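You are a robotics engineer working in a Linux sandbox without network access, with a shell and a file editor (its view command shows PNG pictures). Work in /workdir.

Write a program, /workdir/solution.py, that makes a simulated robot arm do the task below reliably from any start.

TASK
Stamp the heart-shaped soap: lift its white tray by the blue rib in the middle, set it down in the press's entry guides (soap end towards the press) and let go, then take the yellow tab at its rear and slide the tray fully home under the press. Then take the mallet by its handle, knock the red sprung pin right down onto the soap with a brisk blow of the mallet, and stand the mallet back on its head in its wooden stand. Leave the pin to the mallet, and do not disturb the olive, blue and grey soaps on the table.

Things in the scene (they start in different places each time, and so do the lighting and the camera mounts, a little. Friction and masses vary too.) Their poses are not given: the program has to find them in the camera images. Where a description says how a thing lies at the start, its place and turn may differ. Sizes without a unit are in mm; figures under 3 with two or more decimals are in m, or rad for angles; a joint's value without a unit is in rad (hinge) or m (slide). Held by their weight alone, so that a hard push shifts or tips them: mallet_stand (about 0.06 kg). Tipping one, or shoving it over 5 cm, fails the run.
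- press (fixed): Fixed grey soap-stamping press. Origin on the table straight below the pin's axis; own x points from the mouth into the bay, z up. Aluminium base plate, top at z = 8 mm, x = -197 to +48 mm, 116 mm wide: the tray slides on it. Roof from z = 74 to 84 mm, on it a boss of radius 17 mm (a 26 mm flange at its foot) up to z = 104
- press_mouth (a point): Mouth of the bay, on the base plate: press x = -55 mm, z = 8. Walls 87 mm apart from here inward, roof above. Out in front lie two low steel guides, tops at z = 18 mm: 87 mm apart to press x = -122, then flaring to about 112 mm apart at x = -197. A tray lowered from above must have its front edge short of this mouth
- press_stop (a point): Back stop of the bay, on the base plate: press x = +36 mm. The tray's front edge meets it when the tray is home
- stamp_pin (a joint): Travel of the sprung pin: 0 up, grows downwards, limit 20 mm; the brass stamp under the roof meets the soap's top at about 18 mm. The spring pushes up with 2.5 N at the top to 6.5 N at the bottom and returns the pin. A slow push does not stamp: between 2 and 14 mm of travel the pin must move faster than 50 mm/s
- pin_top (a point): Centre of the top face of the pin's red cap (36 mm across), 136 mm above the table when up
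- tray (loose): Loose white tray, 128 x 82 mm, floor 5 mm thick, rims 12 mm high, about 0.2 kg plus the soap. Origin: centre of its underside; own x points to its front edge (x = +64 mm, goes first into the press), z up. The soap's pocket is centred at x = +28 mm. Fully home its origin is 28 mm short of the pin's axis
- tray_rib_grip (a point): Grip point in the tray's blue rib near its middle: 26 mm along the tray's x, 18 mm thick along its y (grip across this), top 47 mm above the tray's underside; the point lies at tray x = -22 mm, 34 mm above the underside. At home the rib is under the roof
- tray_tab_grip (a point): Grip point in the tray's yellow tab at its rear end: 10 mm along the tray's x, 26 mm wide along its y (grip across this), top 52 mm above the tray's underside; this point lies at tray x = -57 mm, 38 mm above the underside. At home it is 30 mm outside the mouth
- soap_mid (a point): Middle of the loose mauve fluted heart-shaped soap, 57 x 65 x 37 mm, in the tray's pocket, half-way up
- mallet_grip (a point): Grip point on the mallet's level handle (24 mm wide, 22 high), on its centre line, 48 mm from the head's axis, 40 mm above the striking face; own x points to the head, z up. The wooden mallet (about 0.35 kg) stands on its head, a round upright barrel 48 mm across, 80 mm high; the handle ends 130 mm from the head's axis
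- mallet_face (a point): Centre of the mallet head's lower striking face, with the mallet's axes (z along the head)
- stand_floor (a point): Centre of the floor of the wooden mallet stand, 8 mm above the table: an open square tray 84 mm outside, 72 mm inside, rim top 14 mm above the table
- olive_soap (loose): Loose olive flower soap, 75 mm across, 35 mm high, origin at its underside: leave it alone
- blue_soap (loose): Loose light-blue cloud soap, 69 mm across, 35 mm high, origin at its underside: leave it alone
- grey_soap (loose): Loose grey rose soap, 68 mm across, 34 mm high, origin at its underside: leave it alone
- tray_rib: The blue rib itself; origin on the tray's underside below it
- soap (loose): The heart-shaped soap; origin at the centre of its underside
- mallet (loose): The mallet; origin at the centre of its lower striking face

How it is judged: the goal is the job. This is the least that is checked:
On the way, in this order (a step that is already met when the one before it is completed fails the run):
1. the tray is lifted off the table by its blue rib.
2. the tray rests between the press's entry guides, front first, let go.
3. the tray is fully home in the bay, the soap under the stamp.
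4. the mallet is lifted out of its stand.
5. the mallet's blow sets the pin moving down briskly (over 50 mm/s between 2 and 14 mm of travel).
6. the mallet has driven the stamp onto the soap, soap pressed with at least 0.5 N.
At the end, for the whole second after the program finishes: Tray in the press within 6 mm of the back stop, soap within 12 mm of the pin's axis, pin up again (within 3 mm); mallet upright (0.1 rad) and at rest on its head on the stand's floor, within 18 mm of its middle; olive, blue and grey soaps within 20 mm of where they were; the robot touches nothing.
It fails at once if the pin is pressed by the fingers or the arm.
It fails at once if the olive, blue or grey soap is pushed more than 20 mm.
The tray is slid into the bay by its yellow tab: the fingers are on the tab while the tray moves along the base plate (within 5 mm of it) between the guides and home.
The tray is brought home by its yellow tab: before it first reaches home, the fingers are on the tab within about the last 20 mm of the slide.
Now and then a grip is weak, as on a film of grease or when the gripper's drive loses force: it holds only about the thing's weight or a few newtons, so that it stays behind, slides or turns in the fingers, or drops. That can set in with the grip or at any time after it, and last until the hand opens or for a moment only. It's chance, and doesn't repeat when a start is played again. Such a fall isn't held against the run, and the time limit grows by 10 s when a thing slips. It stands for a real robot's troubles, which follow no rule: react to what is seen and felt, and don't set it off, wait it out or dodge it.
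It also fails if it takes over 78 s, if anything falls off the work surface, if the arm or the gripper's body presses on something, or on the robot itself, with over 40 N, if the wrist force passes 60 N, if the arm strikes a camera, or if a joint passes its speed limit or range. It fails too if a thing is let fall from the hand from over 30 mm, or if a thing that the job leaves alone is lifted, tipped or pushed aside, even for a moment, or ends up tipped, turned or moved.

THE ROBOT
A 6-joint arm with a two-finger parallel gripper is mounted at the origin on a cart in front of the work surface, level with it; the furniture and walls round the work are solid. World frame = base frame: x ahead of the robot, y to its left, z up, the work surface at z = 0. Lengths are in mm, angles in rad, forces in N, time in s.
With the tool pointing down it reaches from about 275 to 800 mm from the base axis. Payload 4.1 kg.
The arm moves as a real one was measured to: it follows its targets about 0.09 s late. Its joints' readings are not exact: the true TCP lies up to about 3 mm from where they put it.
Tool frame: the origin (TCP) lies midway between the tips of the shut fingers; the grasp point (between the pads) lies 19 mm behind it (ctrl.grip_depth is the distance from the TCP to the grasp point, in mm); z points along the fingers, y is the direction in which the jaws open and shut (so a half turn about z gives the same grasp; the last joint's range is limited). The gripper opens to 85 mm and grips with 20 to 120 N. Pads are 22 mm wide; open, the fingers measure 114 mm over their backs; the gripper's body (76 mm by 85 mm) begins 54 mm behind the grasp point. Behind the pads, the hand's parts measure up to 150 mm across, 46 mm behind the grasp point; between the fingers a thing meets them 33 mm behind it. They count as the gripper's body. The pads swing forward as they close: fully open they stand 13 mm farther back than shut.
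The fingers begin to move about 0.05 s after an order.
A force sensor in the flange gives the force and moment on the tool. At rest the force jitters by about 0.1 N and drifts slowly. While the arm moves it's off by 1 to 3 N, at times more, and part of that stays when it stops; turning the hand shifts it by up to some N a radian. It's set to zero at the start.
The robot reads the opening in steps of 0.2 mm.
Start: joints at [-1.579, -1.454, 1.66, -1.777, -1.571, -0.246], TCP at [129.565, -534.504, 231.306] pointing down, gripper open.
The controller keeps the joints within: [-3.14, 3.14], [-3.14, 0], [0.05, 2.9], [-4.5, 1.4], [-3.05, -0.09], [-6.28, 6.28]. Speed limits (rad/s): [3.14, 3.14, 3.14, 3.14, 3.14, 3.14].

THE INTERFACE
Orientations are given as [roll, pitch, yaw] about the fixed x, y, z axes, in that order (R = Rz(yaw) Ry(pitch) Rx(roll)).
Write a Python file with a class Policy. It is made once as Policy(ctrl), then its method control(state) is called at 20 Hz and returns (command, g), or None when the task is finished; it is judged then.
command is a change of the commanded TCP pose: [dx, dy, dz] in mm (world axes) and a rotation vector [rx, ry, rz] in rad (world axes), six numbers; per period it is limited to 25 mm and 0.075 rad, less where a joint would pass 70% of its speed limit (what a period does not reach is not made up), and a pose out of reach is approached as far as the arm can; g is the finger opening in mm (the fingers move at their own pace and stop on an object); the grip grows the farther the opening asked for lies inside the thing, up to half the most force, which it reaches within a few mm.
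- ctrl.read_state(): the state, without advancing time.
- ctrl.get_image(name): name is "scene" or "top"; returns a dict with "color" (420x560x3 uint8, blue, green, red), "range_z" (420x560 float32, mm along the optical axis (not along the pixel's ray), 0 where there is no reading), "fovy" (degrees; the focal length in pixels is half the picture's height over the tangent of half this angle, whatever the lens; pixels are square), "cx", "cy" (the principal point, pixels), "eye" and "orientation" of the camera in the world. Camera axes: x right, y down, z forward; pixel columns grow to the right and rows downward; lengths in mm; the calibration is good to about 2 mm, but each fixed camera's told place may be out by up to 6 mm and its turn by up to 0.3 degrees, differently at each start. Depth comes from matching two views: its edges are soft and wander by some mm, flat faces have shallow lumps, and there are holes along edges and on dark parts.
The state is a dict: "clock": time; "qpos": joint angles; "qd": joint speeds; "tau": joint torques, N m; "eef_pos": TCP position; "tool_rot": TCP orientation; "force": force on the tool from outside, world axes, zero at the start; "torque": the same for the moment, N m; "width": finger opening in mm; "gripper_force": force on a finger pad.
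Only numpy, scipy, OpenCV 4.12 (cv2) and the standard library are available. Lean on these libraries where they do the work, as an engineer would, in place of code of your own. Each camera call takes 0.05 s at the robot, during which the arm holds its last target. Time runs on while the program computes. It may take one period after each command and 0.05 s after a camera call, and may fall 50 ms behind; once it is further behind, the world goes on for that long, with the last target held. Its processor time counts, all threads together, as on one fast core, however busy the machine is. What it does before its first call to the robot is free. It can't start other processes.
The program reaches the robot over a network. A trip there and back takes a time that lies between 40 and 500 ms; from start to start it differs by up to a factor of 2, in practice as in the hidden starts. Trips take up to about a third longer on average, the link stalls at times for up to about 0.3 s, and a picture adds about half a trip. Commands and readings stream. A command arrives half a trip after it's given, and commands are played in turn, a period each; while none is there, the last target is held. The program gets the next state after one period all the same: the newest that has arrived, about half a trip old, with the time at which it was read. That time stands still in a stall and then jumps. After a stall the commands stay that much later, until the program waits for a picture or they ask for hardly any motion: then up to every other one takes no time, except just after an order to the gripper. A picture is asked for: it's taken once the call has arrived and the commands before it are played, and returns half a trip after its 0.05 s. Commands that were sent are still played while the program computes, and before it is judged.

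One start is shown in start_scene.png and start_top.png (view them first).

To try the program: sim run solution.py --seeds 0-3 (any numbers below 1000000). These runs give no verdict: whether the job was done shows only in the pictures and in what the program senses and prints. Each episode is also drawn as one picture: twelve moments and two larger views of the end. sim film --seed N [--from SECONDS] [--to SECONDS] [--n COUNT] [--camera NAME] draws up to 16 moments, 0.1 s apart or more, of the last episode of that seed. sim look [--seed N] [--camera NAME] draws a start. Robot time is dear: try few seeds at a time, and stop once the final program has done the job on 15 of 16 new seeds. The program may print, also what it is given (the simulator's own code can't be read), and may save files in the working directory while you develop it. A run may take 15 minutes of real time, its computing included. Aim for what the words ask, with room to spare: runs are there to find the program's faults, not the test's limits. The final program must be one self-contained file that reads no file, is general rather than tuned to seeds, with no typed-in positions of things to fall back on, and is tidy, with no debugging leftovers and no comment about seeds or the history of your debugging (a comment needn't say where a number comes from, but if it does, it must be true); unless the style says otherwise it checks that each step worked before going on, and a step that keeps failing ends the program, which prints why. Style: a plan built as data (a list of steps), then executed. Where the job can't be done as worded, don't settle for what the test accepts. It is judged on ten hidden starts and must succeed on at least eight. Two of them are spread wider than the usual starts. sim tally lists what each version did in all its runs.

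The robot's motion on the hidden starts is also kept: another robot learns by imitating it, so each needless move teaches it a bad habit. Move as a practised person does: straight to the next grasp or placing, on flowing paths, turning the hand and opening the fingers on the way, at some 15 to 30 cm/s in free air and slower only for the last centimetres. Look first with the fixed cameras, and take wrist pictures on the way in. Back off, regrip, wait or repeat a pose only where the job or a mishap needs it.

View /workdir/start_scene.png

View /workdir/start_top.png

```bash
cd /workdir; ls -la; sim --help; sim run --help; sim film --help; sim look --help; nproc; python3 -c "import cv2, scipy, sys; print(sys.version, cv2.__version__, scipy.__version__)"; python3 -c "import matplotlib"
```

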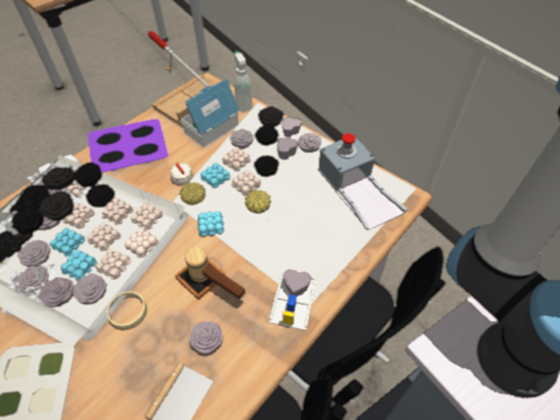

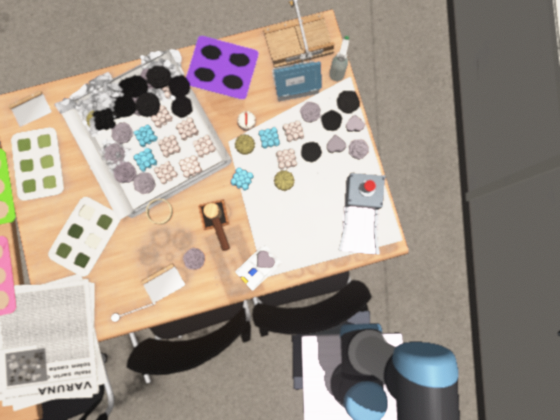

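```text
total 620
drwxr-xr-x  3 agent agent   4096 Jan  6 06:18 .
drwxr-xr-x 23 root  root    4096 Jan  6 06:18 ..
drwxr-xr-x  2 agent agent   4096 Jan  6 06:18 pics
-rw-r--r--  1 agent agent 308109 Jan  1  1970 start_scene.png
-rw-r--r--  1 agent agent 310468 Jan  1  1970 start_top.png
usage: sim [-h] {run,look,film,tally} ...

positional arguments:
  {run,look,film,tally}

options:
  -h, --help            show this help message and exit
usage: sim run [-h] [--seeds SEEDS] [--film] program

positional arguments:
  program

options:
  -h, --help     show this help message and exit
  --seeds SEEDS
  --film
usage: sim film [-h] [--seed SEED] [--from START] [--to STOP] [--n N]
                [--camera CAMERA]

options:
  -h, --help       show this help message and exit
  --seed SEED
  --from START
  --to STOP
  --n N
  --camera CAMERA
usage: sim look [-h] [--seed SEED] [--camera CAMERA]

options:
  -h, --help       show this help message and exit
  --seed SEED
  --camera CAMERA
4
3.13.15 (main, Aug  5 2026, 12:25:43) [GCC 15.3.0] 4.12.0 1.16.1
Traceback (most recent call last):
  File "<string>", line 1, in <module>
    import matplotlib
ModuleNotFoundError: No module named 'matplotlib'
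```

```bash
cd /workdir; mkdir -p data; cat > probe.py <<'E'
import numpy as np, pickle, time, os
class Policy:
    def __init__(s, ctrl):
        s.c=ctrl
        print([a for a in dir(ctrl) if not a.startswith('_')], ctrl.grip_depth)
    def control(s, st):
        d={'st':st}
        for n in ('scene','top'):
            d[n]=[s.c.get_image(n) for _ in range(2)]
            print(n, s.c.read_state()['clock'], {k:v for k,v in d[n][0].items() if k not in('color','range_z')})
        print(st)
        k=len(os.listdir('/workdir/data'))
        pickle.dump(d,open('/workdir/data/p%03d.pkl'%k,'wb'))
        return None
E
sim run probe.py --seeds 0-1; ls data pics; sim tally
```

```text
seed 0: ran (1.92 s)
  peaks (forces smoothed over 0.04 s; joint_speed as a share of its limit): {'wrist_N': 0.01, 'joint_speed': 0.0}
  printed:
    ['MotionError', 'get_image', 'grip_depth', 'read_state'] 18.700000000000003
    scene 0.2583 {'fovy': 50.87327563138413, 'cx': 277.02435944225886, 'cy': 205.52256702502694, 'eye': array([2.28649440e-01, 5.52636014e+02, 8.79673358e+02]), 'orientation': array([-2.4595619 ,  0.01860497, -2.19191049])}
    top 0.5917 {'fovy': 49.41560496779912, 'cx': 286.81453688188265, 'cy': 211.6853887539252, 'eye': array([ 357.23437849,  229.80513534, 1462.81894993]), 'orientation': array([-2.99702583e+00, -2.00813607e-03, -1.56816579e+00])}
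    {'clock': 0.0, 'qpos': array([-1.579116, -1.453512,  1.660032, -1.777296, -1.5708  , -0.246132]), 'qd': array([ 0.00091341, -0.00034939, -0.00133506, -0.00095359, -0.00096815,
           -0.00048092]), 'tau': array([ 4.19377549e-03, -2.79282963e+01, -2.26640426e+01, -2.51749190e+00,
           -3.86843288e-03,  2.07646278e-03]), 'eef_pos': array([ 129.55672695, -534.49260764,  231.29665076]), 'tool_rot': array([-3.14159126e+00,  2.06091810e-05, -1.33298400e+00]), 'force': array([0., 0., 0.]), 'torque': array([-7.81701398e-05, -1.09987884e-03,  6.65328149e-04]), 'gripper_force': 0.0, 'width': 85.34}
seed 1: ran (1.77 s)
  peaks (forces smoothed over 0.04 s; joint_speed as a share of its limit): {'wrist_N': 0.01, 'joint_speed': 0.0}
  printed:
    ['MotionError', 'get_image', 'grip_depth', 'read_state'] 18.700000000000003
    scene 0.2083 {'fovy': 50.87327563138413, 'cx': 277.02435944225886, 'cy': 205.52256702502694, 'eye': array([ 16.39975251, 571.02085186, 882.34250171]), 'orientation': array([-2.45153957,  0.00482892, -2.1356796 ])}
    top 0.45 {'fovy': 49.41560496779912, 'cx': 286.81453688188265, 'cy': 211.6853887539252, 'eye': array([ 357.01060873,  219.11454079, 1458.3351975 ]), 'orientation': array([-3.02049816, -0.00388062, -1.58998069])}
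    {'clock': 0.0, 'qpos': array([-1.579092, -1.453488,  1.660008, -1.777308, -1.5708  , -0.246096]), 'qd': array([-0.00023476,  0.00045999, -0.00109018, -0.00033166,  0.00222687,
            0.00096781]), 'tau': array([ 5.32397586e-03, -2.79351307e+01, -2.26614631e+01, -2.51671791e+00,
            1.89081666e-03,  4.84514458e-03]), 'eef_pos': array([ 129.56944349, -534.5029084 ,  231.29665703]), 'tool_rot': array([ 3.14159112e+00,  8.97078027e-06, -1.33299600e+00]), 'force': array([0., 0., 0.]), 'torque': array([0.01274822, 0.00849832, 0.00480367]), 'gripper_force': 0.0, 'width': 85.34}
2 run
data:
p000.pkl
p001.pkl

pics:
version 1, probe.py: 2 runs, on seeds 0-1; peak wrist force 0 N, highest fall 0 mm, largest shift of a thing to be left alone 0 mm
The program as it stands hasn't run.
```

```bash
cd /workdir; sim run probe.py --seeds 2-13 | grep -c ran; ls pics; sim look --seed 2; cat > viz.py <<'E'
import numpy as np, pickle, cv2, glob
from scipy.spatial.transform import Rotation as R
def load(k): return pickle.load(open('data/p%03d.pkl'%k,'rb'))
if __name__=='__main__':
  for n in('scene','top'):
    ims=[load(k)[n][0]['color'] for k in range(12)]
    cv2.imwrite(f'pics/all_{n}.png',np.vstack([np.hstack(ims[i:i+3]) for i in range(0,12,3)]))
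E
python3 viz.py
```

View /workdir/pics/all_scene.png

View /workdir/pics/all_top.png

```text
12
picture: /workdir/pics/look_1.png
```

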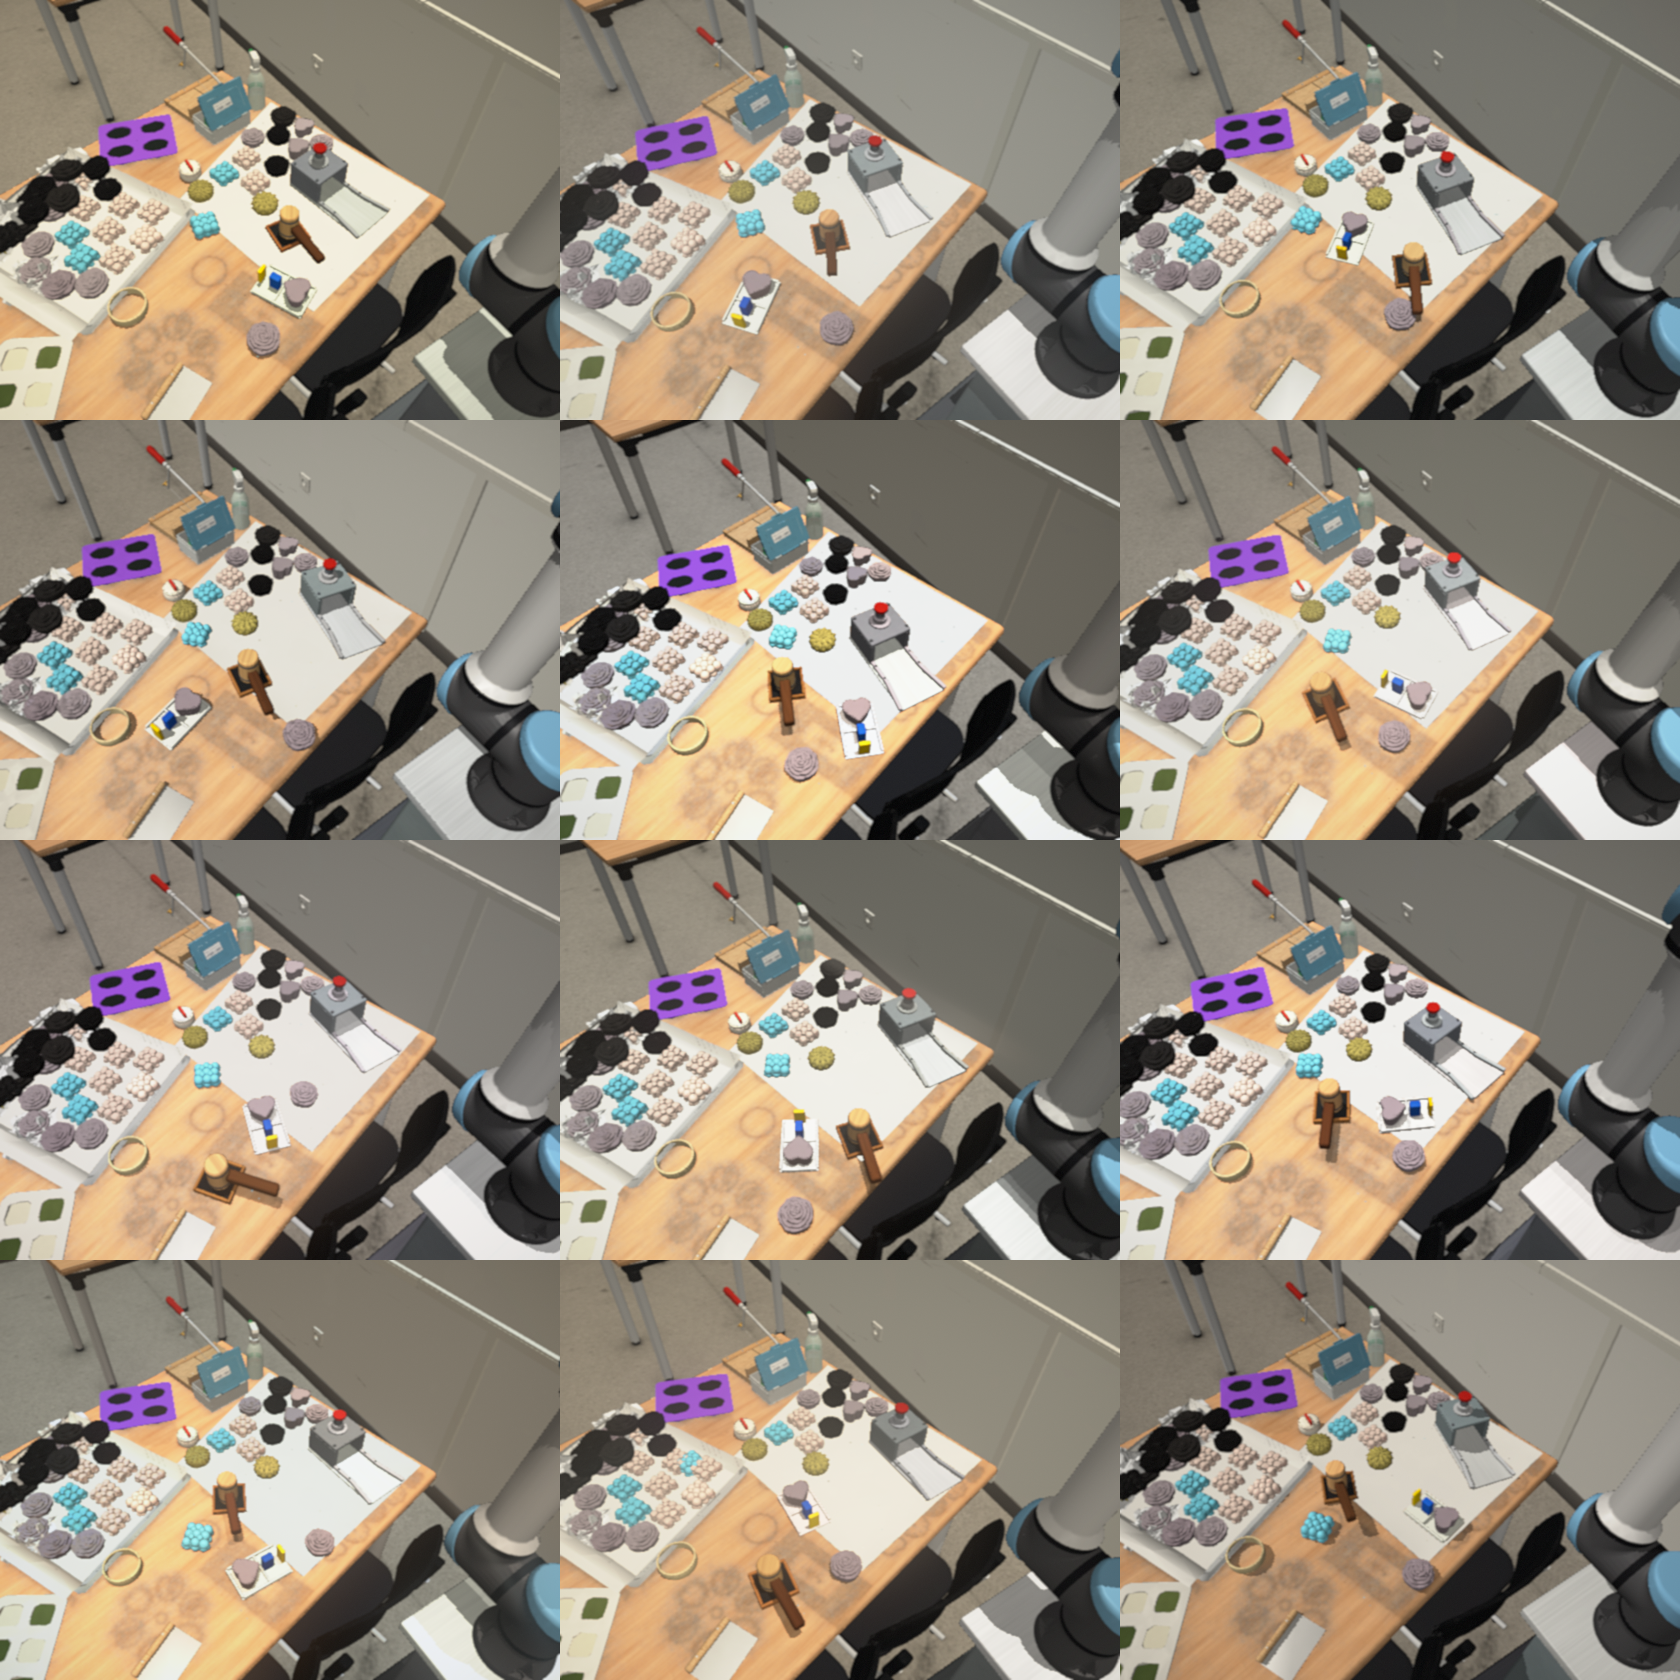

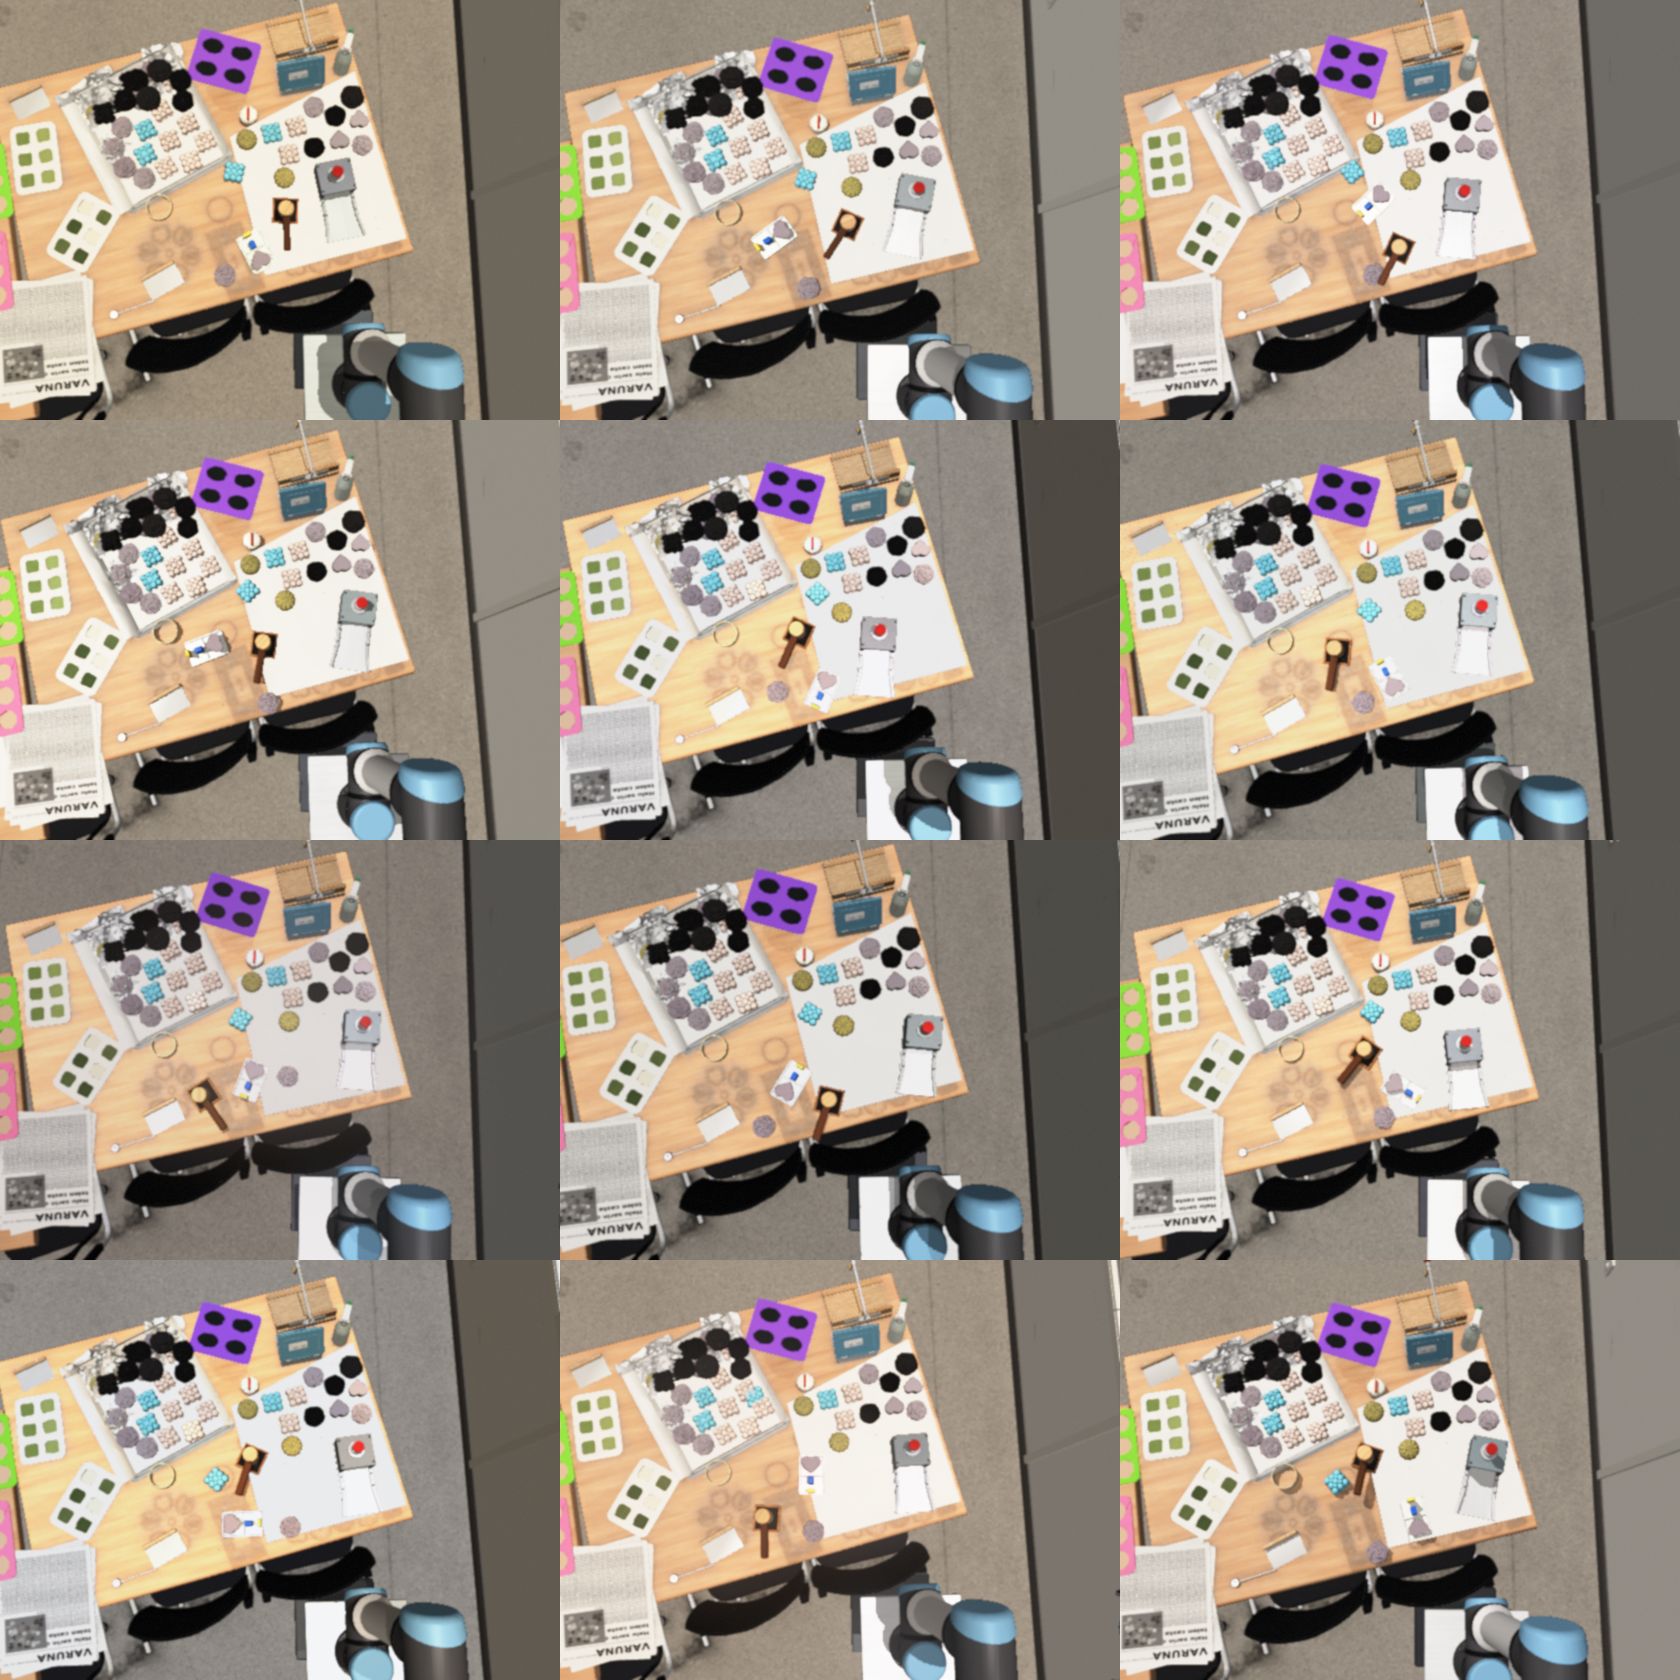

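```bash
cd /workdir; cat >> viz.py <<'E'
def cloud(im):
    f=210/np.tan(np.radians(im['fovy'])/2)
    v,u=np.mgrid[:420,:560]
    z=im['range_z']
    P=np.stack([(u-im['cx'])/f*z,(v-im['cy'])/f*z,z],-1)
    return P@R.from_euler('xyz',im['orientation']).as_matrix().T+im['eye']
def proj(im,P):
    f=210/np.tan(np.radians(im['fovy'])/2)
    Q=(np.asarray(P,float)-im['eye'])@R.from_euler('xyz',im['orientation']).as_matrix()
    return np.stack([Q[...,0]/Q[...,2]*f+im['cx'],Q[...,1]/Q[...,2]*f+im['cy']],-1)
def hcol(im,lo,hi):
    z=cloud(im)[...,2]
    c=cv2.applyColorMap(np.clip((z-lo)/(hi-lo)*255,0,255).astype(np.uint8),cv2.COLORMAP_TURBO); c[im['range_z']==0]=0
    return c
E
cat > v1.py <<'E'
from viz import *
d=load(1)
rows=[]
for n,(x0,y0,w,h,s) in dict(scene=(130,120,310,230,3),top=(175,150,232,172,4)).items():
    im=d[n][0]
    r=np.hstack([cv2.resize(a[y0:y0+h,x0:x0+w],(930,690),interpolation=cv2.INTER_NEAREST) for a in (im['color'],hcol(im,-10,140))]);rows.append(r)
cv2.imwrite('pics/a.png',np.vstack(rows))
cv2.imwrite('pics/b.png',np.vstack([np.hstack([hcol(load(k)[n][j],-15,15) for k,j in((1,0),(1,1),(2,0))]) for n in('scene','top')]))
E
python3 v1.py
```

View /workdir/pics/a.png

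View /workdir/pics/b.png

View /workdir/pics/look_1.png

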